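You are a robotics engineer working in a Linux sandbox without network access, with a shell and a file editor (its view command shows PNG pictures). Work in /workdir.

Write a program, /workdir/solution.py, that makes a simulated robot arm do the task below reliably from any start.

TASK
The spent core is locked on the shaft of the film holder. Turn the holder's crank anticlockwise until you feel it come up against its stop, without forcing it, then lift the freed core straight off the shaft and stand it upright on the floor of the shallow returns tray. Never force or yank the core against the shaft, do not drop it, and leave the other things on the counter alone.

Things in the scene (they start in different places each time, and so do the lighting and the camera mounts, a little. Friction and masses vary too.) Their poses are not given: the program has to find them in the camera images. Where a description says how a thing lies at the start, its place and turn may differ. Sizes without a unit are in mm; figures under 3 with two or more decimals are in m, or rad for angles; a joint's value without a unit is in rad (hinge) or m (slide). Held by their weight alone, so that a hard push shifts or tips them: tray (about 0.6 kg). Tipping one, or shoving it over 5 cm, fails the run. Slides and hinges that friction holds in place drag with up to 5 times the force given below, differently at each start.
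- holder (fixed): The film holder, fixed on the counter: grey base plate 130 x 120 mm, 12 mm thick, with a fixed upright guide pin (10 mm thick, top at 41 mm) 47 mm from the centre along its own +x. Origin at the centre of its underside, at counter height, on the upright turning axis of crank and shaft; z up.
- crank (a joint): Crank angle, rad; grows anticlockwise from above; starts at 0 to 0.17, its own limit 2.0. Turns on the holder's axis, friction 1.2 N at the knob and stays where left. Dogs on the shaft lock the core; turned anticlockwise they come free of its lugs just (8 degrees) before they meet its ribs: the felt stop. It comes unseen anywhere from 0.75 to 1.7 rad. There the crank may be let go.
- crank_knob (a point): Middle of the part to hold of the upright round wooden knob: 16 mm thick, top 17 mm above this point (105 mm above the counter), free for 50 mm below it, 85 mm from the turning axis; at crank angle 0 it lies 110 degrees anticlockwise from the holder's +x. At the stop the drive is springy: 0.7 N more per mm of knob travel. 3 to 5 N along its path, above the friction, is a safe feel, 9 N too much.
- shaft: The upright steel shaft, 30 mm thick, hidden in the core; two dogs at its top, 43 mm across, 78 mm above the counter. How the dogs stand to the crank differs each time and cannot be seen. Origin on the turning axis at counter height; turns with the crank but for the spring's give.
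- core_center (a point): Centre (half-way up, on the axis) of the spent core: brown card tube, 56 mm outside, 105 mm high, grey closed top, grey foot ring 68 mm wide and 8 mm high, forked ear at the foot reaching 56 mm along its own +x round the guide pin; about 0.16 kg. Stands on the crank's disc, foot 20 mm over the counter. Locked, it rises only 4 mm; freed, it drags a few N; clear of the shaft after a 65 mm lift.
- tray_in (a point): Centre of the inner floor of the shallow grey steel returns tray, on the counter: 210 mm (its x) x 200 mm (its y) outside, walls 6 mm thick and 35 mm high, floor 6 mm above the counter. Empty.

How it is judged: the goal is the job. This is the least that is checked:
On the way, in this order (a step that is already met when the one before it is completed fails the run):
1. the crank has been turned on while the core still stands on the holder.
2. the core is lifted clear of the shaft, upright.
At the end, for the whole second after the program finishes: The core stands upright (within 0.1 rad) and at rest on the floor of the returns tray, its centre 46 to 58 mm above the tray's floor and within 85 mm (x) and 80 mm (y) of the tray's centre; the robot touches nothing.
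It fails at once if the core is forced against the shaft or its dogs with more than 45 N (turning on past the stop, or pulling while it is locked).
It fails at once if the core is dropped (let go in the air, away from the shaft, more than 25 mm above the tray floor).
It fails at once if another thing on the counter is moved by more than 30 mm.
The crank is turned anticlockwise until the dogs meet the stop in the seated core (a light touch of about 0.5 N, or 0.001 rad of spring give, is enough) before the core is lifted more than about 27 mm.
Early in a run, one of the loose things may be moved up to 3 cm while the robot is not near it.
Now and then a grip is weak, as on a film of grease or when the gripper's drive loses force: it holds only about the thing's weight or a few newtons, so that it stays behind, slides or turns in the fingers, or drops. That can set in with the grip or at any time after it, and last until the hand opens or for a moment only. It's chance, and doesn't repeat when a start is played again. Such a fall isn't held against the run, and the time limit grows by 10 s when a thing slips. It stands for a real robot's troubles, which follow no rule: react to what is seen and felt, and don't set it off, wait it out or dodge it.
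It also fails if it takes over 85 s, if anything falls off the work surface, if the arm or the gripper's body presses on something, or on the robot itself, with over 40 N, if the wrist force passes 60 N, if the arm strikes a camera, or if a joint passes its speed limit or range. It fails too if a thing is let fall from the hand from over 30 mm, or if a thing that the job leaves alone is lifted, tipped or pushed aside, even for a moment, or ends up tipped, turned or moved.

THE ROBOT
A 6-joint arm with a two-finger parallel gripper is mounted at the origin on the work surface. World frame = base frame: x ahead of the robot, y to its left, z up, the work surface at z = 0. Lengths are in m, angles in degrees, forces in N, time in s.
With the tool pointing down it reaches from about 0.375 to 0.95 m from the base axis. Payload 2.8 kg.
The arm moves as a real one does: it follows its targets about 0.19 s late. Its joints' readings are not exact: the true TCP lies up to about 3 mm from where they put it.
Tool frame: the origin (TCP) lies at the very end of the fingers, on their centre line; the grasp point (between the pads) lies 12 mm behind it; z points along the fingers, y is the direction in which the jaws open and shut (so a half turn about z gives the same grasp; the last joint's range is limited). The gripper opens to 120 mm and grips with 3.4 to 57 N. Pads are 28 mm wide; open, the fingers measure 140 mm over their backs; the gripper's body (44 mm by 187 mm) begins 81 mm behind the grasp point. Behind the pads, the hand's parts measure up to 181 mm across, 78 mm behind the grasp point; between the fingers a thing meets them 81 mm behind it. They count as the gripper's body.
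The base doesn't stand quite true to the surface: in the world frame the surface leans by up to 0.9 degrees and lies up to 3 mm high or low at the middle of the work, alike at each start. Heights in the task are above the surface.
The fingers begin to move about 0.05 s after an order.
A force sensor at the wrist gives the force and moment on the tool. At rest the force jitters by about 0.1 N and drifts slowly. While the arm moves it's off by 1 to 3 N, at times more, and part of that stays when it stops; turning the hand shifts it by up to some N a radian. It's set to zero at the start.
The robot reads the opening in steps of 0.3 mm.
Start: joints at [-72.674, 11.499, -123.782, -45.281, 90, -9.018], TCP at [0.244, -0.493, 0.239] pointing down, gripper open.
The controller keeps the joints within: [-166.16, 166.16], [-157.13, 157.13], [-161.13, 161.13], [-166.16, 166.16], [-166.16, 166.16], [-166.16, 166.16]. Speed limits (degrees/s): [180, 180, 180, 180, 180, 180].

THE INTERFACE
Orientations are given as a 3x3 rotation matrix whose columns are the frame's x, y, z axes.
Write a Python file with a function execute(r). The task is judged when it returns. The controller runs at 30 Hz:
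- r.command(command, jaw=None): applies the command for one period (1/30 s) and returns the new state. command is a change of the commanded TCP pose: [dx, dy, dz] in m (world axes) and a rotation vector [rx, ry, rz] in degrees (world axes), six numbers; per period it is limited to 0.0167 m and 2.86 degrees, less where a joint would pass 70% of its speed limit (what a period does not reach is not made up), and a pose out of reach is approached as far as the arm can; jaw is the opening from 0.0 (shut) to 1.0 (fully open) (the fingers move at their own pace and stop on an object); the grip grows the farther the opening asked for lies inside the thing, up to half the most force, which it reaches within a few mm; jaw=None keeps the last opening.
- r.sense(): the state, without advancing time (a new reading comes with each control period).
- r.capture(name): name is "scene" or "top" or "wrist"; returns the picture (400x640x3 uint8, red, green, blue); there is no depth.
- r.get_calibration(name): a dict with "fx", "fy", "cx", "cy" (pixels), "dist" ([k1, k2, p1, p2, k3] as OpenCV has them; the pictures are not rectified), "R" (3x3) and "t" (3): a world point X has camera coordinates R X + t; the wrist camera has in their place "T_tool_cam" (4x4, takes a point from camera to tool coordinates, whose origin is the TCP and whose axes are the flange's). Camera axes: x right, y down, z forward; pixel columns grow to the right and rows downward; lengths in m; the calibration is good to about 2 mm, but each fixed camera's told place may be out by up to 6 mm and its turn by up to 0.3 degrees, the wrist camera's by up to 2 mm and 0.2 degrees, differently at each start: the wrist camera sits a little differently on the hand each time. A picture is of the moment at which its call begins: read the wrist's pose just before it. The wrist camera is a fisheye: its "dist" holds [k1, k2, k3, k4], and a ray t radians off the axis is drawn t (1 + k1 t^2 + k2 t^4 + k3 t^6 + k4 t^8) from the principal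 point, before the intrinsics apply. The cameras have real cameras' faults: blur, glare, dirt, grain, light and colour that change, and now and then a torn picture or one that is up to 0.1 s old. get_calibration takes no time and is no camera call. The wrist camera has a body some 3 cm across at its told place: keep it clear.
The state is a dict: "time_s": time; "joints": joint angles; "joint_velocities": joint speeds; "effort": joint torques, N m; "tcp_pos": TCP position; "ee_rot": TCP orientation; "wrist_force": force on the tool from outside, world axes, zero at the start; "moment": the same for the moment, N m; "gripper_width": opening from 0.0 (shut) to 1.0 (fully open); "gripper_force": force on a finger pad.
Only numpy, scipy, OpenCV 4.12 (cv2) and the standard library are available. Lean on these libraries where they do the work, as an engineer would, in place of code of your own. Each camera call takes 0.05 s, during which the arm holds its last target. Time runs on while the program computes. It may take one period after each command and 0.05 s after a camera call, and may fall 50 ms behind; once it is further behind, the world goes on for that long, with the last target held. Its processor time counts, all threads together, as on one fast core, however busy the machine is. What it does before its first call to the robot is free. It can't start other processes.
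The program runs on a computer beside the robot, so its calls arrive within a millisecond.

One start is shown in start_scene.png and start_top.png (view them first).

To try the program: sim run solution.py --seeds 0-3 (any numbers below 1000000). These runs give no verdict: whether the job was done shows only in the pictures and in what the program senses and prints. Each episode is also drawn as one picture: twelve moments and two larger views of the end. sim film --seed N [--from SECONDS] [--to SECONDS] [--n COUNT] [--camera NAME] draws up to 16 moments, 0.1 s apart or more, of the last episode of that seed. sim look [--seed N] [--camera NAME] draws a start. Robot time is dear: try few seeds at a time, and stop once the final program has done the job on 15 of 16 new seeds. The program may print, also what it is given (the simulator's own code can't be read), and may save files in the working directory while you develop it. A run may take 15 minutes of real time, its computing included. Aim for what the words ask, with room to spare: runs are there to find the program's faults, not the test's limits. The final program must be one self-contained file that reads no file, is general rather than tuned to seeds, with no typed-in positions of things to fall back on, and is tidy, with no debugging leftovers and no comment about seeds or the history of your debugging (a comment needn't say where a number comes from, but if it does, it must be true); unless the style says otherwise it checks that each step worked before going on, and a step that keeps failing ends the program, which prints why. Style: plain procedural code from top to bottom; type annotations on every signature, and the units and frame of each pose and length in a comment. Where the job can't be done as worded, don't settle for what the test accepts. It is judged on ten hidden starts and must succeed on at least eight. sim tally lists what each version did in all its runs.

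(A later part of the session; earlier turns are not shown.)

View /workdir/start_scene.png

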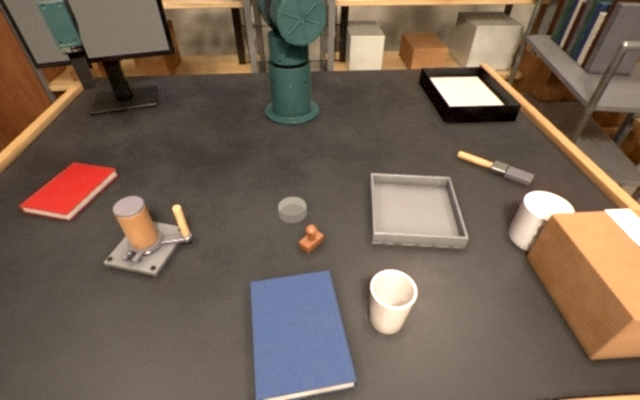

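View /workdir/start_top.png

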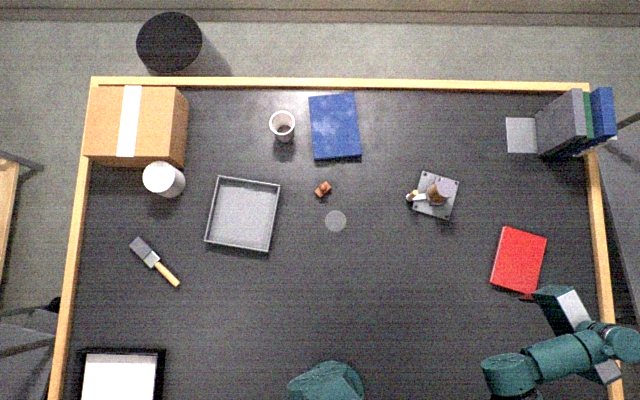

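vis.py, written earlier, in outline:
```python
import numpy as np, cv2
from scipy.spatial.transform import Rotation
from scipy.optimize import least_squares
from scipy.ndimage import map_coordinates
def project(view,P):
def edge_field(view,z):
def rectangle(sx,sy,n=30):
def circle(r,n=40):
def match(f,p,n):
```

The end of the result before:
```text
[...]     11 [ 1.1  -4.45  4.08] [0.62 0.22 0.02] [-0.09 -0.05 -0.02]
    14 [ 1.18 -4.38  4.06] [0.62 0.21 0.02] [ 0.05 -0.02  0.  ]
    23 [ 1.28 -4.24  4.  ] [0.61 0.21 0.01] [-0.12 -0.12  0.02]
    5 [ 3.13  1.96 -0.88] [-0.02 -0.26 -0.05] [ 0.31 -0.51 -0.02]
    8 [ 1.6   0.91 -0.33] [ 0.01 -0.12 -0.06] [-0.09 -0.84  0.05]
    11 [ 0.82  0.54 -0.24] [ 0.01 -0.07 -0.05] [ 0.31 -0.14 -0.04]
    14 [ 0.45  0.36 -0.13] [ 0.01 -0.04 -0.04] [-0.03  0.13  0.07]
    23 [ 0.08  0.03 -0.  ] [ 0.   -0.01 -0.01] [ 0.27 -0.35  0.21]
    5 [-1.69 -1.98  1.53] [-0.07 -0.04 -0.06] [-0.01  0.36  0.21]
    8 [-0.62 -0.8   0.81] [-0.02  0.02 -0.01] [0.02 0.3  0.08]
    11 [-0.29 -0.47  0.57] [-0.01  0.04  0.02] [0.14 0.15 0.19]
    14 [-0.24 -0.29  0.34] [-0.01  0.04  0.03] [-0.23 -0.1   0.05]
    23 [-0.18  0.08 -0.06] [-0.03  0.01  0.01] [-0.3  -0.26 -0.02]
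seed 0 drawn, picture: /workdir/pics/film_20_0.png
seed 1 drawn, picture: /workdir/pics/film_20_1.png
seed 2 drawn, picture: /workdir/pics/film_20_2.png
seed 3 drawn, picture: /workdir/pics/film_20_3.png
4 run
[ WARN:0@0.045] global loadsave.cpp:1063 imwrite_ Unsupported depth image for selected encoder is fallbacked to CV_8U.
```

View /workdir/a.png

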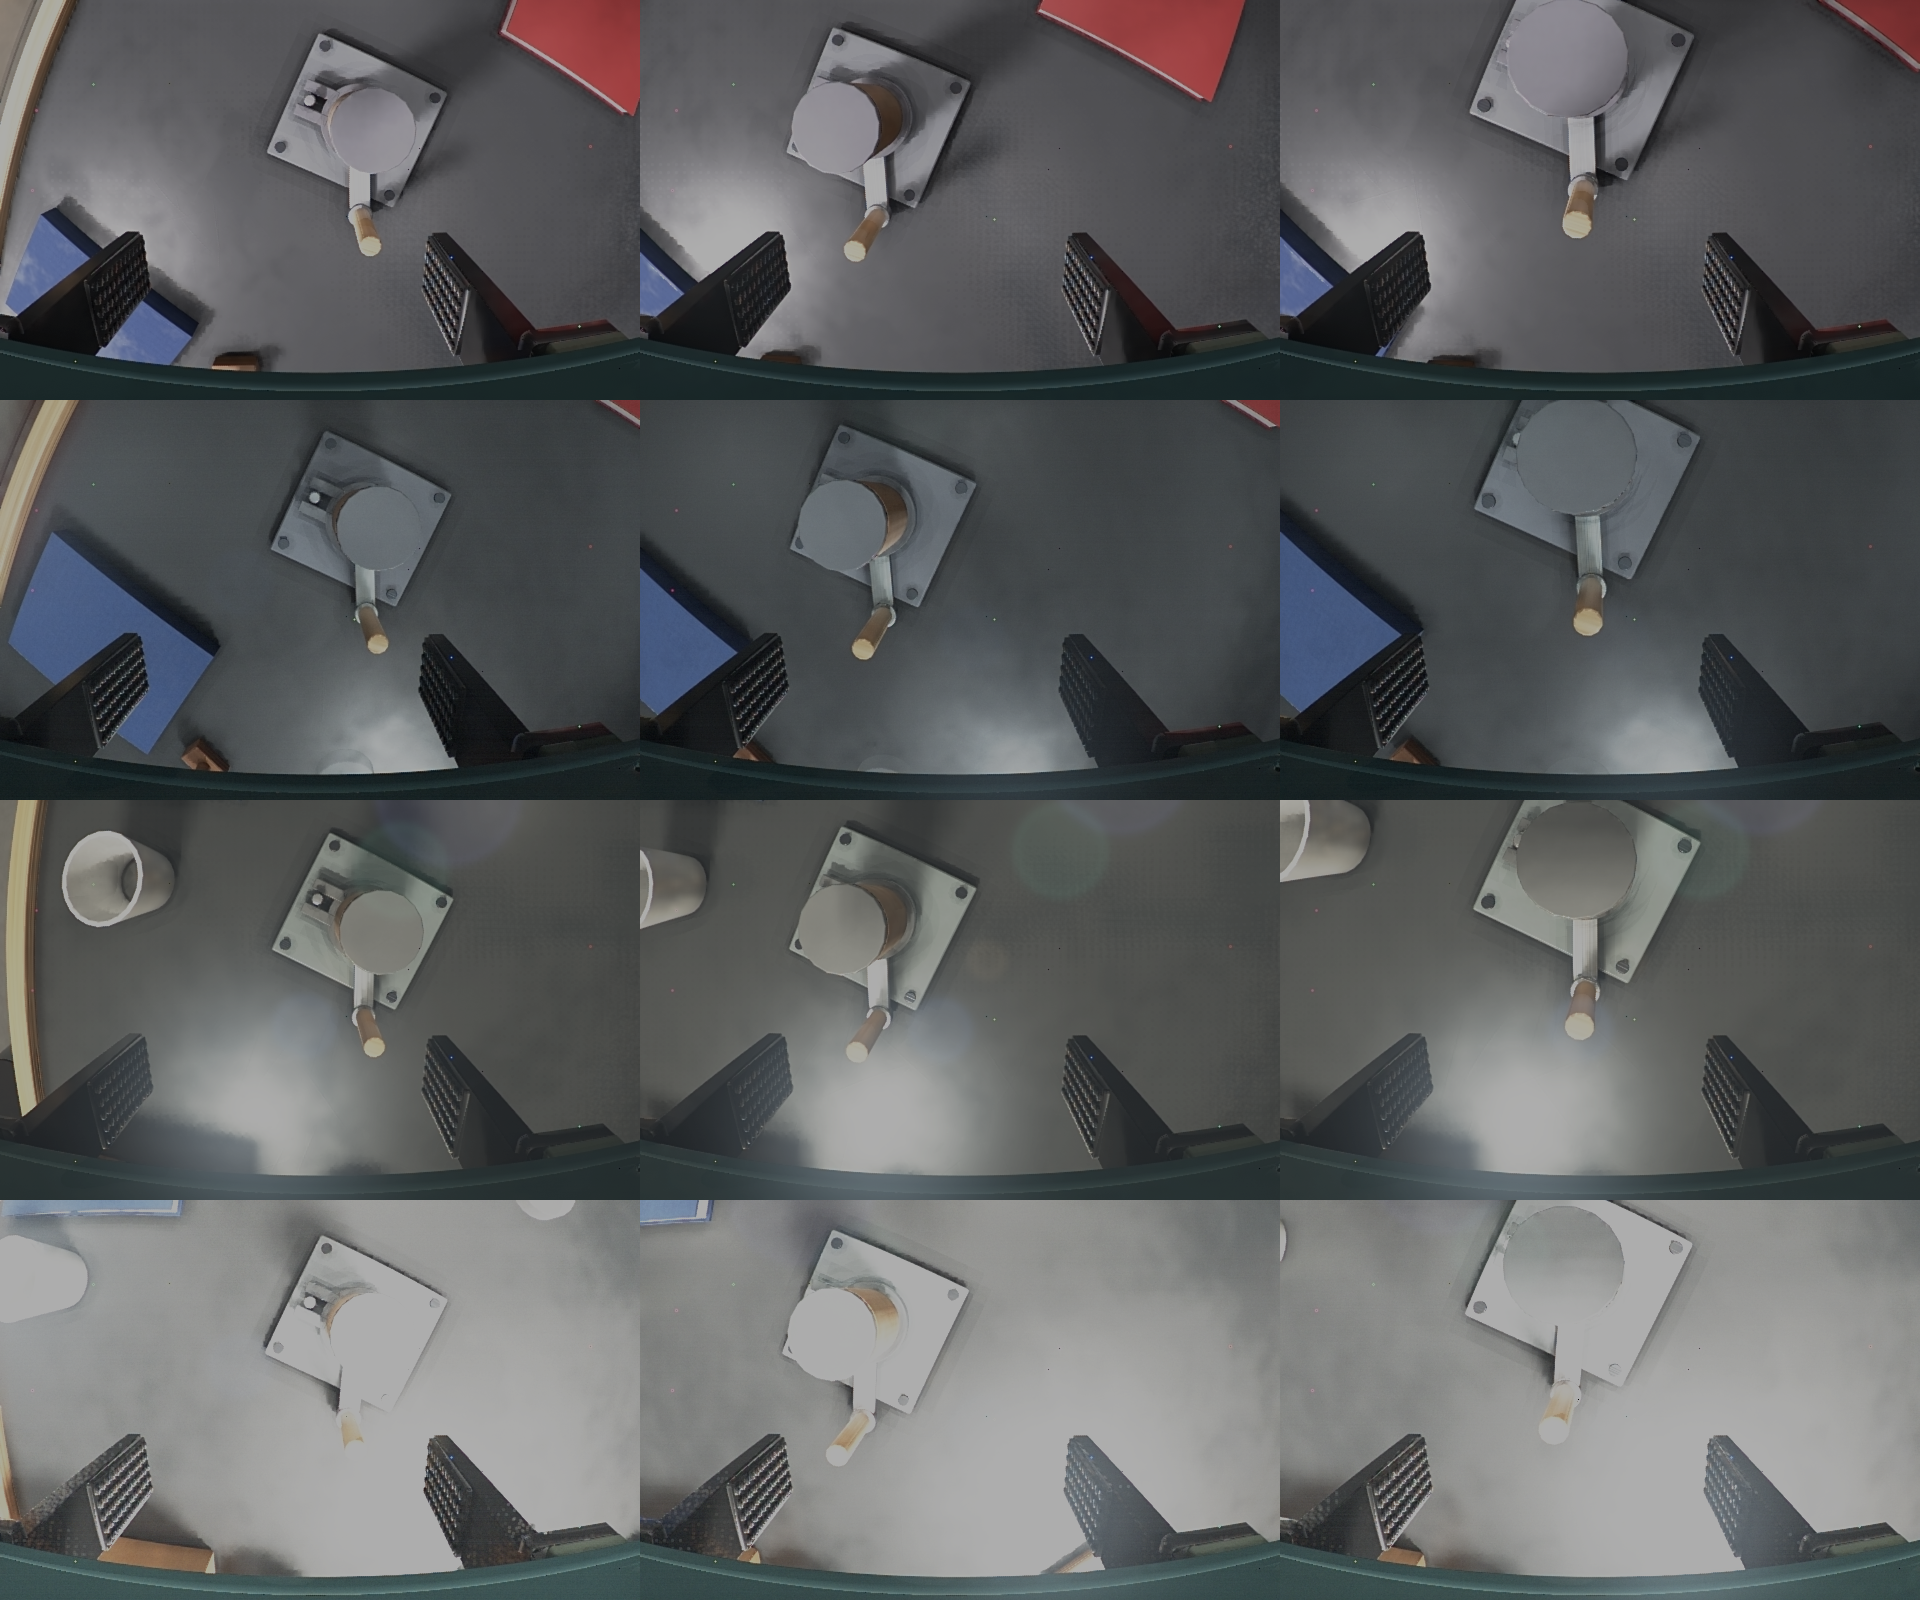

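```bash
cd /workdir; cat > fit.py <<'E'
from vis import *
from scipy.optimize import minimize
def lift(p,z): return np.c_[p.real,p.imag,np.zeros(len(p))+z]
def cylinder(view,c,r,z0,z1,n):
    """top rim and the two sides"""
    eye=-view['R'].T@view['t']; e=complex(*eye[:2])-c
    p,nn=circle(r,n); P=[lift(c+p,z1)]; T=[lift(1j*nn,0)]
    for s in (1,-1):
        q=c+r*e/abs(e)*np.exp(1j*s*np.arccos(min(r/abs(e),1)))
        P.append(lift(np.full(n//4,q),np.linspace(z0,z1,n//4))); T.append(np.tile([0,0,1.],(n//4,1)))
    return np.vstack(P),np.vstack(T)
def model(view,q,parts):
    c=complex(*q[:2]); z=q[2]; P=[];T=[]
    if 'plate' in parts:
        p,n=rectangle(.13,.12,20); t=np.exp(1j*q[3]); P.append(lift(c+p*t,z+.012)); T.append(lift(1j*n*t,0))
    if 'core' in parts:
        p,n=circle(.028,48); P.append(lift(c+p,z+.125)); T.append(lift(1j*n,0))
    if 'knob' in parts:
        a,b=cylinder(view,c+.085*np.exp(1j*q[4]),.008,z+.045,z+.105,24); P.append(a);T.append(b)
    return np.vstack(P),np.vstack(T)
def wfield(view,sigma):
    im=cv2.GaussianBlur(view['image'],(0,0),1.0)
    g=cv2.Sobel(im,cv2.CV_32F,1,0)+1j*cv2.Sobel(im,cv2.CV_32F,0,1)
    p=(abs(g)**2).sum(-1)
    f=(g**2).sum(-1)/(p+10*np.median(p)+20)*(p/(p+3000))**.25
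    return cv2.GaussianBlur(np.dstack([f.real,f.imag]).astype('f4'),(0,0),sigma)
def score(views,F,q,parts):
    s=0
    for v,f in zip(views,F):
        P,T=model(v,q,parts); uv=project(v,np.stack([P,P+1e-3*T]))
        d=(uv[1]-uv[0])@[1,1j]; d=-(d/abs(d))**2
        x=[map_coordinates(f[...,k],uv[0].T[::-1],order=1) for k in (0,1)]
        s+=np.mean(x[0]*d.real+x[1]*d.imag)
    return s/len(views)
def fit(views,H):
    q=np.array([H[0],H[1],0,H[2],H[2]+np.radians(115)])
    sc=np.array([.001,.001,.001,.015,.012])
    def opt(F,parts,idx,step):
        def f(x):
            p=q.copy(); p[idx]+=x*sc[idx]; return -score(views,F,p,parts)
        n=len(idx); o=minimize(f,np.zeros(n),method='Nelder-Mead',options=dict(initial_simplex=np.vstack([np.zeros(n),np.eye(n)*step]),xatol=step/20,fatol=1))
        q[idx]+=o.x*sc[idx]
    opt([wfield(v,6) for v in views],('plate','core'),[0,1,2,3],4)
    F=[wfield(v,2) for v in views]
    opt(F,('plate','core'),[0,1,2,3],2)
    A=q[3]+np.radians(np.arange(100,130,.7)); S=[score(views,F,np.r_[q[:4],a],('knob',)) for a in A]; q[4]=A[np.argmax(S)]
    F=[wfield(v,.8) for v in views]
    opt(F,('plate','core','knob'),[0,1,2,3,4],1)
    return q,[round(score(views,F,q,(p,)),2) for p in('plate','core','knob')]
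if __name__=='__main__':
    import pickle,glob,time
    o=[]
    for f in sorted(glob.glob('data/w_*')):
        V,H,W=pickle.load(open(f,'rb'))
        for ws in (W,W[:2],W[1:]):
            t=time.process_time(); q,s=fit(ws,H); print(H.round(3),(q[:3]*1e3).round(1),np.degrees([q[3],q[4]-q[3]]).round(1),s,time.process_time()-t)
        q,s=fit(W,H); row=[]
        for w in W:
            im=cv2.resize(w['image'][:290,130:480,::-1].astype('u1'),None,fx=1.8,fy=1.8)
            for u in project(w,model(w,q,('plate','core','knob'))[0]): cv2.circle(im,tuple(((u-[130,0]+.5)*1.8-.5).round().astype(int)),1,(0,255,0),-1)
            row.append(im)
        o.append(np.hstack(row))
    cv2.imwrite('a.png',np.vstack(o))
E
python3 fit.py
```

View /workdir/a.png

```text
[ 0.63  -0.33   0.052] [ 630.7 -331.8   -3.3] [  4.2 115.6] [np.float64(0.79), np.float64(0.55), np.float64(0.77)] 0.30630871199999987
[ 0.63  -0.33   0.052] [ 630.6 -331.9   -2.9] [  4.1 115.6] [np.float64(0.83), np.float64(0.6), np.float64(0.77)] 0.210734902
[ 0.63  -0.33   0.052] [ 630.8 -331.5   -3.9] [  4.3 115.5] [np.float64(0.75), np.float64(0.57), np.float64(0.78)] 0.19868499900000014
[ 0.634 -0.278  0.122] [ 631.7 -283.1   -4. ] [  7.  117.8] [np.float64(0.8), np.float64(0.47), np.float64(0.77)] 0.305575312
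[ 0.634 -0.278  0.122] [ 631.6 -283.3   -3.9] [  7.  117.7] [np.float64(0.85), np.float64(0.5), np.float64(0.77)] 0.20993841200000007
[ 0.634 -0.278  0.122] [ 631.7 -282.9   -3.9] [  7.  117.7] [np.float64(0.77), np.float64(0.51), np.float64(0.79)] 0.20174993299999988
[ 0.602  0.178 -0.297] [597.6 176.4  -4. ] [-18.4 116.2] [np.float64(0.81), np.float64(0.52), np.float64(0.69)] 0.3125236600000001
[ 0.602  0.178 -0.297] [597.8 176.3  -3.3] [-18.3 116.2] [np.float64(0.85), np.float64(0.53), np.float64(0.7)] 0.21102190300000023
[ 0.602  0.178 -0.297] [597.7 176.6  -3.9] [-18.4 116.2] [np.float64(0.78), np.float64(0.51), np.float64(0.65)] 0.21314173599999986
[ 0.534  0.234 -0.367] [535.6 235.5  -2. ] [-21.8 110.4] [np.float64(0.77), np.float64(0.42), np.float64(0.52)] 0.3152318439999995
[ 0.534  0.234 -0.367] [535.9 235.7  -1.7] [-21.9 110.6] [np.float64(0.77), np.float64(0.41), np.float64(0.5)] 0.21238626500000013
[ 0.534  0.234 -0.367] [535.5 235.7  -1.8] [-21.8 110.4] [np.float64(0.75), np.float64(0.52), np.float64(0.64)] 0.20370997499999977
```

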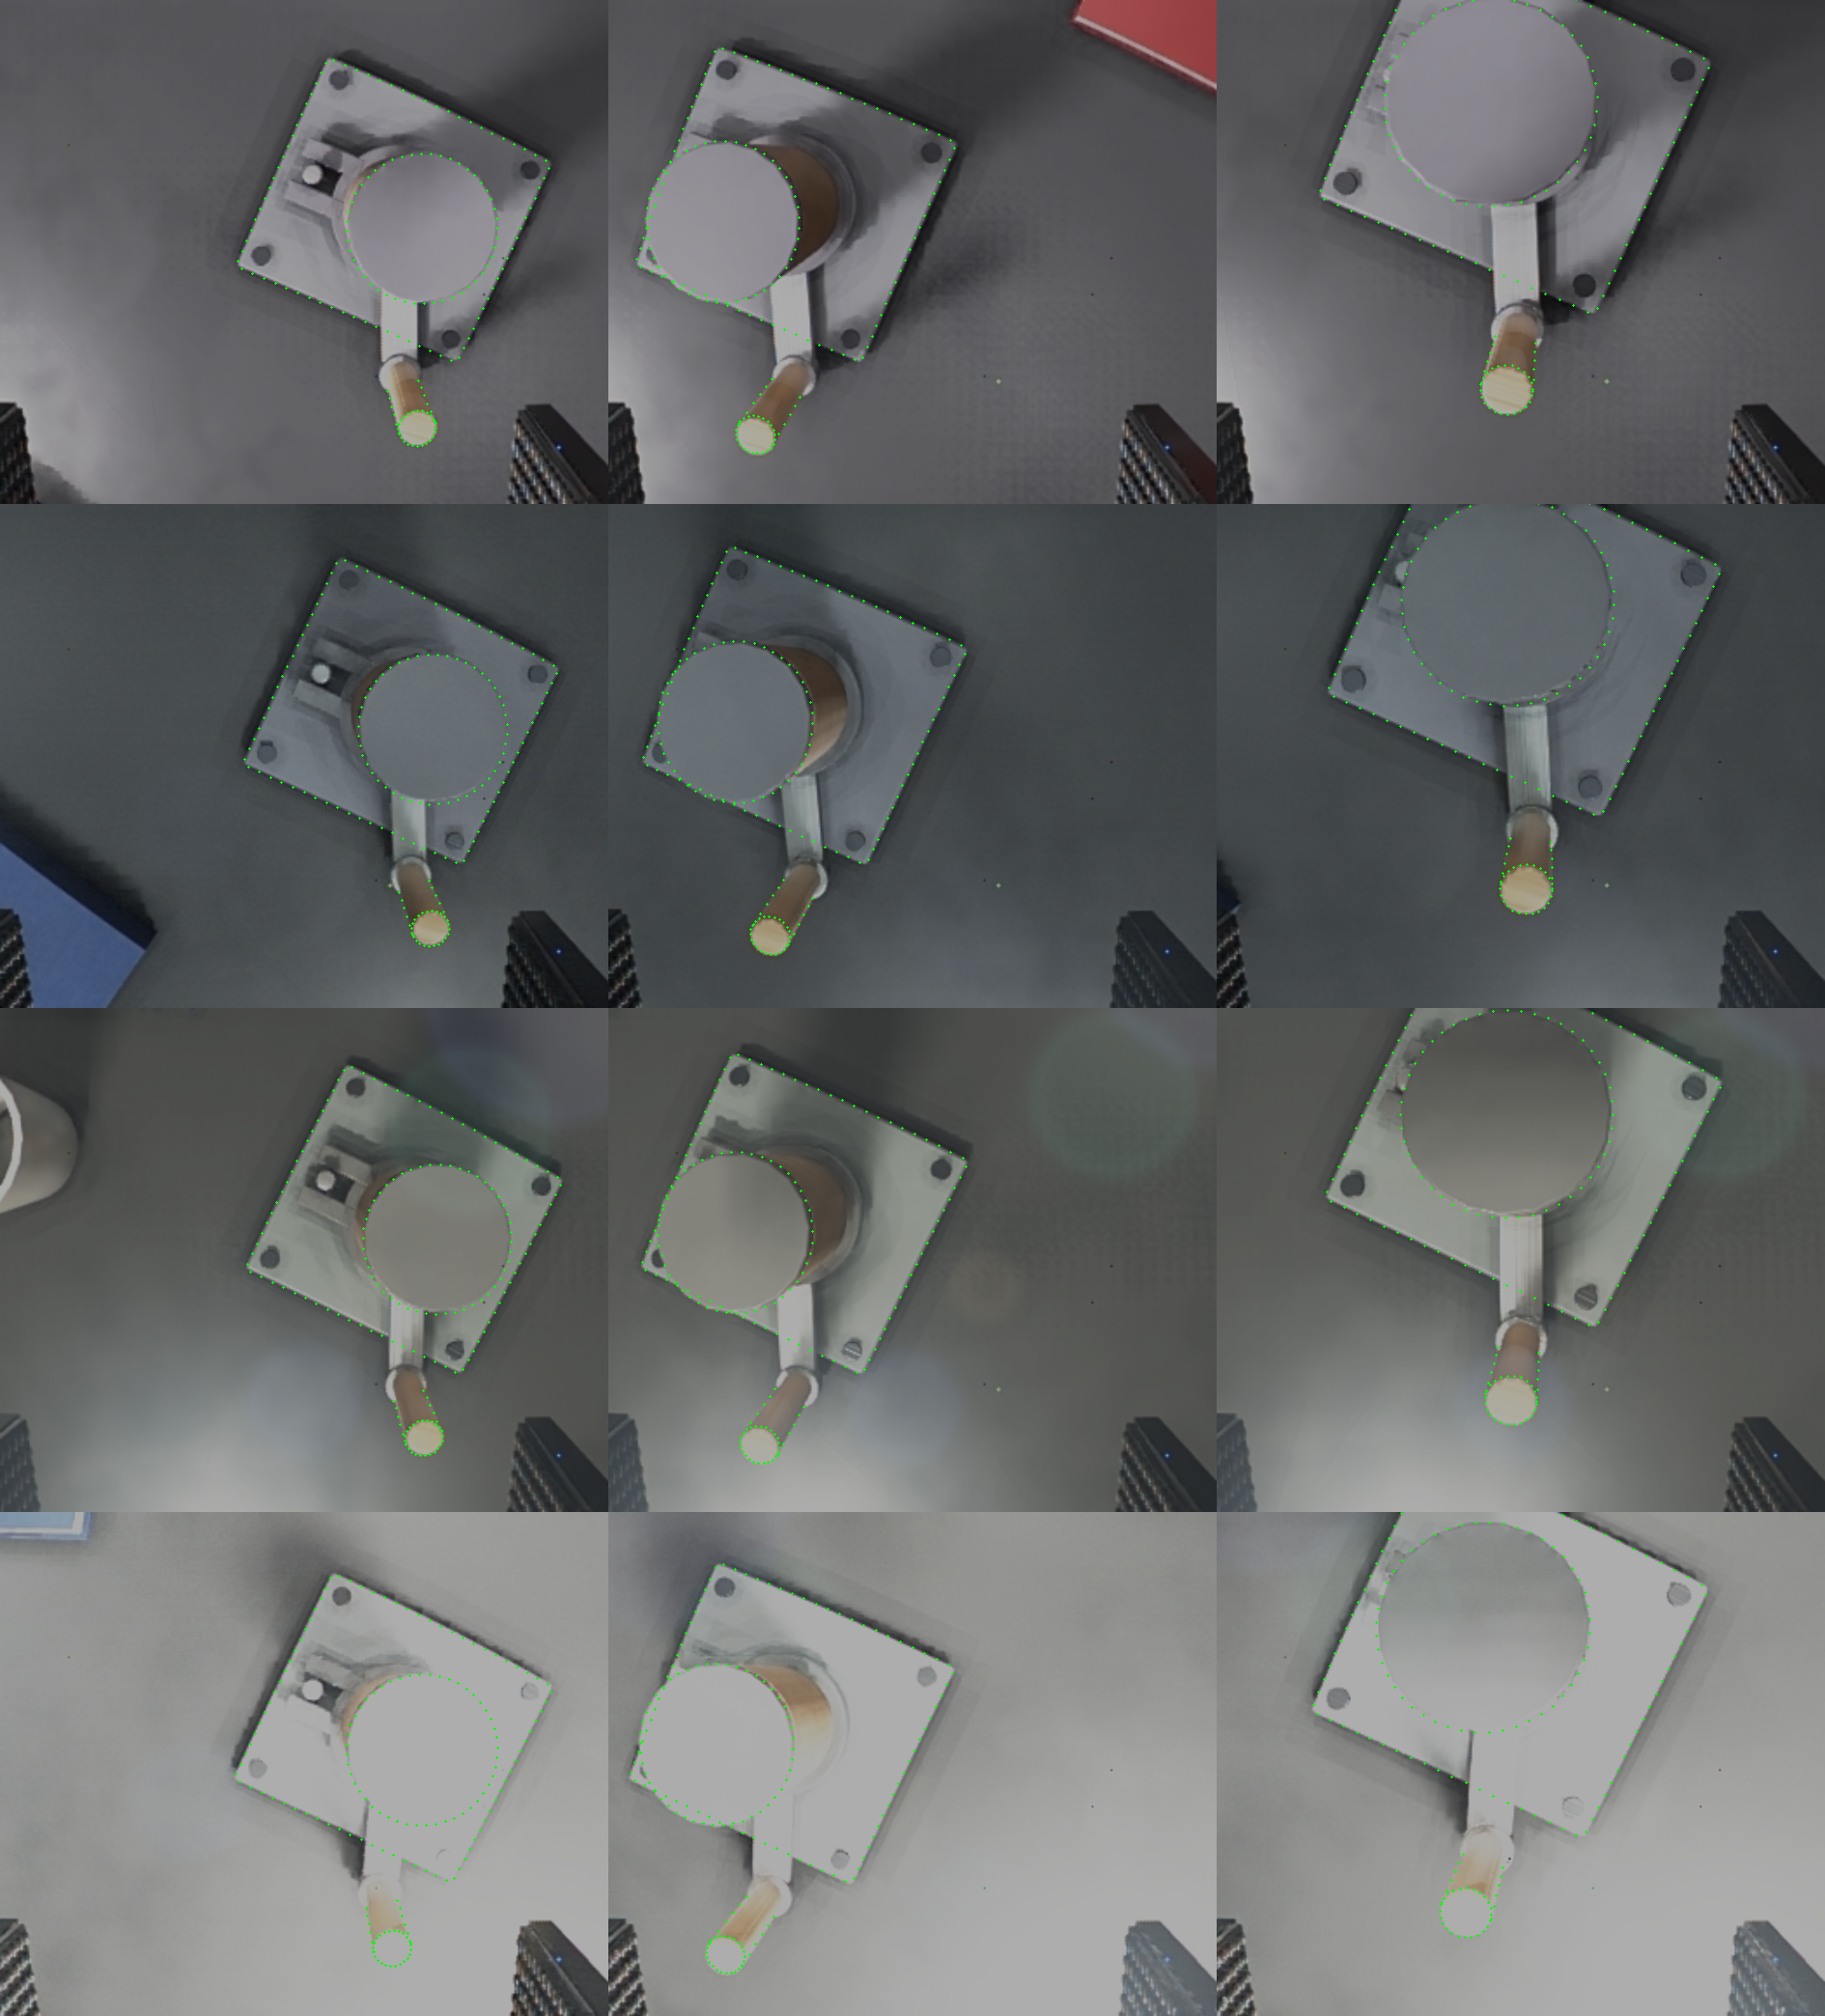

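```bash
cd /workdir; cat > head.py <<'E'
"""Free the spent core with the holder's crank and stand it in the returns tray.

Unless a comment says otherwise, lengths are in m, angles in rad and forces in N,
and poses are in the world frame. A complex number x + iy is a point or a
direction in the horizontal plane. Heights of things are above the counter.
"""
from typing import Any, Callable

import cv2
import numpy as np
from scipy.ndimage import map_coordinates
from scipy.optimize import minimize
from scipy.spatial.transform import Rotation

Array = np.ndarray
Arm = dict[str, Any]   # "r": the robot; "pos" (m), "rot": commanded TCP pose, world frame
View = dict[str, Any]  # a calibration (world to camera, m) and its "image"

DT = 1 / 30                  # s, control period
JAW_SPAN = 0.120             # m, full opening
PLATE_SIZE = (0.130, 0.120)  # m, along the holder's x and y
PLATE_TOP = 0.012            # m above the counter
CRANK_RADIUS = 0.085         # m, turning axis to knob
KNOB_ZERO = np.radians(110)  # rad from the holder's +x at crank angle 0
KNOB_WIDTH = 0.016           # m
KNOB_TOP = 0.105             # m above the counter
CORE_WIDTH = 0.056           # m
CORE_HEIGHT = 0.105          # m
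CORE_SEAT = 0.020            # m above the counter: the foot on the crank's disc
TRAY_RIM = (0.204, 0.194)    # m, centre line of the walls along the tray's x and y
TRAY_TOP = 0.035             # m above the counter
TRAY_FLOOR = 0.006           # m above the counter

CELL = 0.004                           # m, grid of the plan views
GRID_X = np.arange(0.25, 1.0, CELL)    # m, world x searched
GRID_Y = np.arange(-0.65, 0.65, CELL)  # m, world y searched
UP = np.array([0.0, 0.0, 1.0])


# ---------------------------------------------------------------- geometry

def point(xy: Any, z: Any = 0.0) -> Array:
    """Horizontal points xy at heights z as (..., 3) vectors; m, world frame."""
    return np.stack(np.broadcast_arrays(np.real(xy), np.imag(xy), z), axis=-1)


def pointing_down(yaw: float) -> Array:
    """Tool orientation with the fingers down and tool x at yaw (rad from world x)."""
    return Rotation.from_euler("xz", [np.pi, yaw]).as_matrix()


def rectangle(size: tuple[float, float], yaw: float) -> tuple[Array, Array]:
    """Points (m from the centre, world axes) and normals of a rectangle turned by yaw."""
    along = np.linspace(-0.48, 0.48, 25)
    sides = np.array([1, 1j, -1, -1j])
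    unit = np.outer(sides, 0.5 + 1j * along).ravel()
    turn = np.exp(1j * yaw)
    return (unit.real * size[0] + 1j * unit.imag * size[1]) * turn, sides.repeat(25) * turn


def circle(width: float) -> tuple[Array, Array]:
    """Points (m from the centre, world axes) and normals of a circle."""
    normals = np.exp(2j * np.pi * np.arange(40) / 40)
    return normals * width / 2, normals


# ---------------------------------------------------------------- vision

def take_view(arm: Arm, name: str, frames: int = 3) -> View:
    """Median of some pictures, against grain and torn frames; the arm must be still."""
    r = arm["r"]
    view = dict(r.get_calibration(name))
    if name == "wrist":
        state = r.sense()
        world_tool = np.eye(4)
        world_tool[:3, :3], world_tool[:3, 3] = state["ee_rot"], state["tcp_pos"]
        cam_world = np.linalg.inv(world_tool @ view["T_tool_cam"])
        view["R"], view["t"] = cam_world[:3, :3], cam_world[:3, 3]
    view["image"] = np.median([r.capture(name) for _ in range(frames)], axis=0).astype(np.float32)
    return view


def project(view: View, points: Array) -> Array:
    """Pixels (..., 2) of points (..., 3) given in m, world frame."""
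    in_camera = points.reshape(1, -1, 3) @ view["R"].T + view["t"]
    matrix = np.array([[view["fx"], 0, view["cx"]], [0, view["fy"], view["cy"]], [0, 0, 1]])
    lens = cv2.fisheye if "T_tool_cam" in view else cv2
    pixels = lens.projectPoints(in_camera, np.zeros(3), np.zeros(3), matrix, view["dist"])[0]
    return pixels.reshape(*points.shape[:-1], 2)


def edge_field(image: Array, blur: float, floor: float) -> tuple[Array, Array]:
    """Squared gradient direction (column + i row), near 1 in size on any clear edge, and its power."""
    image = cv2.GaussianBlur(image, (0, 0), blur)
    gradient = cv2.Sobel(image, cv2.CV_32F, 1, 0) + 1j * cv2.Sobel(image, cv2.CV_32F, 0, 1)
    power = (abs(gradient) ** 2).sum(-1)
    return (gradient ** 2).sum(-1) / (power + 10 * np.median(power) + floor), power


def plan_view(view: View, height: float) -> Array:
    """The picture laid on the plane at world z = height (m): rows GRID_Y, columns GRID_X."""
    pixels = project(view, point(GRID_X + 1j * GRID_Y[:, None], height)).astype(np.float32)
    return cv2.remap(view["image"], pixels, None, cv2.INTER_LINEAR, borderMode=cv2.BORDER_REPLICATE)


def plan_edges(views: list[View], height: float) -> Array:
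    """Mean edge field of the views on the plane at world z = height (m)."""
    return np.mean([edge_field(plan_view(v, height), 0.7, 1e-3)[0] for v in views], axis=0)


def match_outline(field: Array, outline: tuple[Array, Array]) -> Array:
    """How well the outline (m, world axes) lies on the edges when centred on each cell."""
    points, normals = outline
    kernel = np.zeros((81, 81), complex)
    cells = np.rint([points.imag / CELL, points.real / CELL]).astype(int) + 40
    np.add.at(kernel, tuple(cells), normals ** 2 / len(points))
    score = sum(cv2.filter2D(part(field).astype(np.float32), -1, part(kernel).astype(np.float32),
                             borderType=cv2.BORDER_CONSTANT) for part in (np.real, np.imag))
    return cv2.GaussianBlur(score, (0, 0), 0.8)


def find_rectangle(field: Array, size: tuple[float, float], bonus: Any) -> tuple[complex, float, float]:
    """Centre (m, world), yaw (rad, within 45 degrees of world x) and score of the best match."""
    yaws = np.radians(np.arange(-44, 45, 4))
    scores = np.array([match_outline(field, rectangle(size, yaw)) + bonus for yaw in yaws])
    best, row, column = np.unravel_index(scores.argmax(), scores.shape)
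    return GRID_X[column] + 1j * GRID_Y[row], yaws[best], scores.max()


def survey(arm: Arm) -> tuple[complex, float, complex]:
    """Holder centre, holder yaw and tray centre (m and rad, world) from the fixed cameras."""
    for _ in range(3):
        views = [take_view(arm, name) for name in ("top", "scene")]
        lid = match_outline(plan_edges(views, CORE_SEAT + CORE_HEIGHT), circle(CORE_WIDTH))
        holder, yaw, holder_score = find_rectangle(plan_edges(views, PLATE_TOP - 0.002), PLATE_SIZE, lid / 2)
        tray, _, tray_score = find_rectangle(plan_edges(views, TRAY_TOP - 0.002), TRAY_RIM, 0.0)
        if min(holder_score, tray_score) > 0.4 and abs(holder - tray) > 0.15:
            return holder, yaw, tray
    raise RuntimeError("the fixed cameras do not show both the holder and the tray")


def wrist_edges(view: View, spread: float) -> Array:
    """Two-channel edge field of a wrist picture, spread over some pixels."""
    field, power = edge_field(view["image"], 1.0, 20.0)
    field *= (power / (power + 3000)) ** 0.25
    return cv2.GaussianBlur(np.dstack([field.real, field.imag]).astype(np.float32), (0, 0), spread)


def edge_score(view: View, field: Array, points: Array, tangents: Array) -> float:
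    """Mean agreement (up to 1) of model edges (m, world frame) with the picture's."""
    here, ahead = project(view, np.stack([points, points + 1e-3 * tangents]))
    direction = (ahead - here) @ [1, 1j]
    wanted = -(direction / abs(direction)) ** 2
    real, imag = (map_coordinates(field[..., k], here.T[::-1], order=1) for k in (0, 1))
    return float(np.mean(real * wanted.real + imag * wanted.imag))


def level_edges(outline: tuple[Array, Array], centre: complex, z: float) -> tuple[Array, Array]:
    """Points (m, world frame) and tangents of a horizontal outline."""
    return point(centre + outline[0], z), point(1j * outline[1])


def post_edges(view: View, centre: complex, width: float, top: float, length: float) -> tuple[Array, Array]:
    """Points (m, world frame) and tangents of an upright cylinder's top rim and two sides."""
    to_eye = complex(*(-view["R"].T @ view["t"])[:2]) - centre
    graze = np.arccos(min(width / 2 / abs(to_eye), 1.0))
    sides = centre + width / 2 * np.exp(1j * (np.angle(to_eye) + np.array([graze, -graze])))
    side_points = point(sides[:, None], np.linspace(top - length, top, 10)).reshape(-1, 3)
    rim, tangents = level_edges(circle(width), centre, top)
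    return np.vstack([rim, side_points]), np.vstack([tangents, np.tile(UP, (20, 1))])


def holder_score(views: list[View], fields: list[Array], pose: Array, parts: tuple[str, ...]) -> float:
    """Edge score of some parts at pose = origin x, y, z (m), yaw and knob bearing (rad), world frame."""
    axis, counter = complex(*pose[:2]), pose[2]
    scores = []
    for view, field in zip(views, fields):
        edges = []
        if "plate" in parts:
            edges.append(level_edges(rectangle(PLATE_SIZE, pose[3]), axis, counter + PLATE_TOP))
        if "core" in parts:
            edges.append(level_edges(circle(CORE_WIDTH), axis, counter + CORE_SEAT + CORE_HEIGHT))
        if "knob" in parts:
            knob = axis + CRANK_RADIUS * np.exp(1j * pose[4])
            edges.append(post_edges(view, knob, KNOB_WIDTH, counter + KNOB_TOP, 0.06))
        scores.append(edge_score(view, field, *map(np.vstack, zip(*edges))))
    return float(np.mean(scores))


def climb(score: Callable[[Array], float], start: Array, steps: Array) -> Array:
    """Local maximum of score near start; steps are the first strides, in start's units."""
    simplex = np.vstack([np.zeros(len(start)), np.eye(len(start))])
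    best = minimize(lambda x: -score(start + x * steps), simplex[0], method="Nelder-Mead",
                    options={"initial_simplex": simplex, "xatol": 0.05, "fatol": 1.0})
    return start + best.x * steps


def fit_holder(views: list[View], axis: complex, yaw: float) -> tuple[Array, float]:
    """Holder pose as in holder_score, refined from a rough axis and yaw, and the weakest score."""
    steps = np.array([0.001, 0.001, 0.001, 0.015, 0.012])  # m, m, m, rad, rad
    pose = np.array([axis.real, axis.imag, 0.0, yaw])
    for spread, stride in ((6.0, 4), (2.0, 2)):
        fields = [wrist_edges(view, spread) for view in views]
        pose = climb(lambda p: holder_score(views, fields, p, ("plate", "core")), pose, stride * steps[:4])
    trials = [np.append(pose, pose[3] + KNOB_ZERO + crank) for crank in np.arange(-0.1, 0.3, 0.012)]
    pose = max(trials, key=lambda p: holder_score(views, fields, p, ("knob",)))
    fields = [wrist_edges(view, 0.8) for view in views]
    pose = climb(lambda p: holder_score(views, fields, p, ("plate", "core", "knob")), pose, steps)
    return pose, min(holder_score(views, fields, pose, (part,)) for part in ("plate", "knob"))


# ---------------------------------------------------------------- motion

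def step(arm: Arm, pos: Array, rot: Array, opening: float | None = None) -> dict:
    """One period towards the TCP pose pos (m), rot (world frame); opening in m."""
    turn = Rotation.from_matrix(rot @ arm["rot"].T).as_rotvec(degrees=True)
    jaw = None if opening is None else opening / JAW_SPAN
    state = arm["r"].command(np.concatenate([pos - arm["pos"], turn]), jaw)
    arm["pos"], arm["rot"] = pos, rot
    return state


def hold(arm: Arm, seconds: float, opening: float | None = None) -> Array:
    """Keep the pose (opening in m); returns the wrist force at the end (N, world axes)."""
    forces = [step(arm, arm["pos"], arm["rot"], opening)["wrist_force"] for _ in range(round(seconds / DT))]
    return np.mean(forces[-6:], axis=0)


def path_to(arm: Arm, pos: Array, rot: Array, speed: float) -> list[tuple[Array, Array]]:
    """Smooth straight path of TCP poses (m, world frame), one a period, at up to speed (m/s)."""
    shift, turn = pos - arm["pos"], Rotation.from_matrix(rot @ arm["rot"].T).as_rotvec()
    seconds = max(1.5 * np.linalg.norm(shift) / speed, 1.5 * np.linalg.norm(turn) / 1.1,
                  np.sqrt(6 * np.linalg.norm(shift) / 1.0), 0.2)
    u = np.linspace(0, 1, int(seconds / DT) + 2)[1:]
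    return [(arm["pos"] + s * shift, Rotation.from_rotvec(s * turn).as_matrix() @ arm["rot"])
            for s in u * u * (3 - 2 * u)]


def move(arm: Arm, pos: Array, rot: Array, speed: float = 0.3, opening: float | None = None) -> None:
    """Go to a TCP pose (m, world frame) through free space; a collision ends the program."""
    free = arm["r"].sense()["wrist_force"]
    for pose in path_to(arm, pos, rot, speed):
        state = step(arm, *pose, opening)
        if np.linalg.norm(state["wrist_force"] - free) > 15:
            step(arm, state["tcp_pos"], arm["rot"])
            raise RuntimeError("the hand ran into something")


E
cat > tail.py <<'E'
def close_on(arm, width, squeeze):
    zero=hold(arm,0.6)
    side=arm["rot"][:,1]
    for o in np.r_[np.arange(width+0.012,width-squeeze,-0.0004),[width-squeeze]*12]:
        f=(arm["r"].sense()["wrist_force"]-zero)@side
        s=step(arm,arm["pos"]+side*np.clip(f*4e-5,-3e-4,3e-4),arm["rot"],o)
    print("grip",s["gripper_width"]*JAW_SPAN,s["gripper_force"],s["wrist_force"]-zero)
    return zero

def execute(r):
    arm={"r":r}
    axis,yaw,tray=survey(arm)
    for _ in range(10): s=r.command(np.zeros(6))
    arm.update(pos=s["tcp_pos"],rot=s["ee_rot"])
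    b=yaw+KNOB_ZERO+.085; out=np.exp(1j*b)
    views=[]
    for o,z in ((.05-.05j,.22),(.05+.06j,.19)):
        move(arm,point(axis+o*out,z),pointing_down(b-np.pi)); hold(arm,.6); views.append(take_view(arm,"wrist"))
    pose,sc=fit_holder(views,axis,yaw); print(pose,sc)
    axis=complex(*pose[:2]); z0=pose[2]; b=pose[4]
    k=axis+CRANK_RADIUS*np.exp(1j*b)
    move(arm,point(k,z0+.13),pointing_down(b-np.pi),opening=.045)
    move(arm,point(k,z0+.074),pointing_down(b-np.pi),.1)
    mark("close")
    zero=close_on(arm,KNOB_WIDTH,.001)
    d=complex(*arm["pos"][:2])-axis; rad=abs(d); a=np.angle(d)%(2*np.pi); z=arm["pos"][2]; dy=b-a
    mark("turn")
    S=[];F=[]
    while a<pose[3]+KNOB_ZERO+1.8:
        a+=.011*DT/CRANK_RADIUS
        s=step(arm,point(axis+rad*np.exp(1j*a),z),pointing_down(a+dy-np.pi))
        d=complex(*s["tcp_pos"][:2])-axis; u=d/abs(d); f=s["wrist_force"]-zero; h=complex(*f[:2])/u
        rad+=np.clip(h.real*2e-5,-1e-4,1e-4); z+=np.clip(f[2]*1e-5,-1e-4,1e-4)
        F.append(-h.imag)
        if len(F)>60 and np.mean(F[-5:])-np.median(F[-60:-20])>2.5 or F[-1]>11: break
    mark("stop"); print("stop",a-pose[3]-KNOB_ZERO,np.median(F[-60:-20]),F[-1])
    hold(arm,.7)
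    for _ in range(18):
        a-=.011*DT/CRANK_RADIUS
        step(arm,point(axis+rad*np.exp(1j*a),z),pointing_down(a+dy-np.pi))
    hold(arm,.4)
    mark("open")
    hold(arm,.5,.045)
    R=arm["rot"]
    move(arm,arm["pos"]+UP*.075,R)
    move(arm,point(axis,z0+.15),R,opening=.085)
    snap(arm)
    move(arm,point(axis,z0+.075),R,.1)
    mark("close2")
    zero=close_on(arm,CORE_WIDTH,.008)
    snap(arm)
    mark("lift")
    p0=arm["pos"].copy()
    while arm["pos"][2]<p0[2]+.09:
        f=r.sense()["wrist_force"]-zero
        if f[2]<-18: print("locked"); return
        v=.01 if arm["pos"][2]<p0[2]+.01 else .035
        step(arm,arm["pos"]+np.r_[np.clip(f[:2]*2e-5,-2e-4,2e-4),v*DT],R)
    mark("lifted")
    print("weight",hold(arm,.7)-zero)
    snap(arm)
    move(arm,point(tray,arm["pos"][2]),R,.2)
    move(arm,point(tray,p0[2]+.004),R,.12)
    f0=hold(arm,.6); mark("place")
    while arm["pos"][2]>p0[2]-.035:
        s=step(arm,arm["pos"]-UP*.01*DT,R)
        if s["wrist_force"][2]-f0[2]>3: break
    print("touch",s["tcp_pos"][2]-p0[2])
    hold(arm,.3); mark("release")
    hold(arm,.6,.09)
    move(arm,arm["pos"]+UP*.1,R)
    hold(arm,.5)
    snap(arm)
E
cat > log.py <<'E'

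import pickle,time
_L=dict(s=[],m=[],v=[]); _R=[None]
def mark(n): _L['m'].append((n,_R[0].sense()['time_s']))
def snap(arm): _L['v'].append([take_view(arm,n) for n in ('wrist',)])
class _W:
    def __init__(s,r): s.r=r
    def __getattr__(s,n): return getattr(s.r,n)
    def command(s,c,jaw=None):
        x=s.r.command(c,jaw); _L['s'].append(dict(x,c=np.array(c),jaw=jaw)); return x
_ex=execute
def execute(r):
    _R[0]=r; _L.update(s=[],m=[],v=[])
    try: _ex(_W(r))
    finally:
        n=f'data/r_{time.time():.3f}.pkl'; print(n); pickle.dump(_L,open(n,'wb'))
E
cat head.py tail.py log.py > dev.py; sim run dev.py --seeds 0-2; python3 -c "import matplotlib; print('mpl')"
```

```text
seed 0: ran (43.08 s, 0.57 s of it while the program computed)
  peaks (forces smoothed over 0.04 s; joint_speed as a share of its limit): {'wrist_N': 19.58, 'joint_speed': 0.28}
  printed:
    [ 0.53576734  0.23570336 -0.00191887 -0.37963976  1.54733838] 0.4905006569762244
    grip 0.015541638907395069 24.697121679782867 [ 3.04374319  1.09327847 -0.142983  ]
    stop 1.279817642117976 6.374540999653045 9.441499614159566
    grip 0.056122584943371086 28.496503582741752 [-2.08166007  0.22596289  5.36312572]
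    weight [ 0.12311726  0.01055909 -1.47127603]
    touch -0.010497523193521027
    data/r_1799221749.527.pkl
seed 1: ran (21.77 s, 0.57 s of it while the program computed)
  peaks (forces smoothed over 0.04 s; joint_speed as a share of its limit): {'wrist_N': 29.13, 'joint_speed': 0.17}
  printed:
    [ 0.6314735  -0.28330743 -0.00332361  0.12072638  2.17735496] 0.7881327378086699
    grip 0.015541638907395069 24.800126552581787 [-2.49834082  0.0231759   1.97784994]
    stop 0.41286797344283643 2.4592518193500776 5.728508471369491
    grip 0.056122584943371086 28.50027949794594 [-0.26490042  0.39480796  0.08478553]
    locked
    data/r_1799221729.960.pkl
seed 2: ran (45.72 s, 0.58 s of it while the program computed)
  peaks (forces smoothed over 0.04 s; joint_speed as a share of its limit): {'wrist_N': 19.59, 'joint_speed': 0.24}
  printed:
    [ 0.59762527  0.17634382 -0.00335919 -0.32126396  1.70945216] 0.6732310662976777
    grip 0.015541638907395069 24.704750776290894 [4.08298185 1.69131344 0.39574854]
    stop 1.591017467789929 6.495052278892858 9.362329724202006
    grip 0.056122584943371086 28.453869099770795 [-3.24676947 -2.89614538  5.78152815]
    weight [ 0.03304745  0.01613172 -2.06242658]
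    touch -0.009926340380603249
    data/r_1799221750.754.pkl
seed 0 drawn, picture: /workdir/pics/film_23_0.png
seed 1 drawn, picture: /workdir/pics/film_23_1.png
seed 2 drawn, picture: /workdir/pics/film_23_2.png
3 run
Traceback (most recent call last):
  File "<string>", line 1, in <module>
    import matplotlib; print('mpl')
    ^^^^^^^^^^^^^^^^^
ModuleNotFoundError: No module named 'matplotlib'
```

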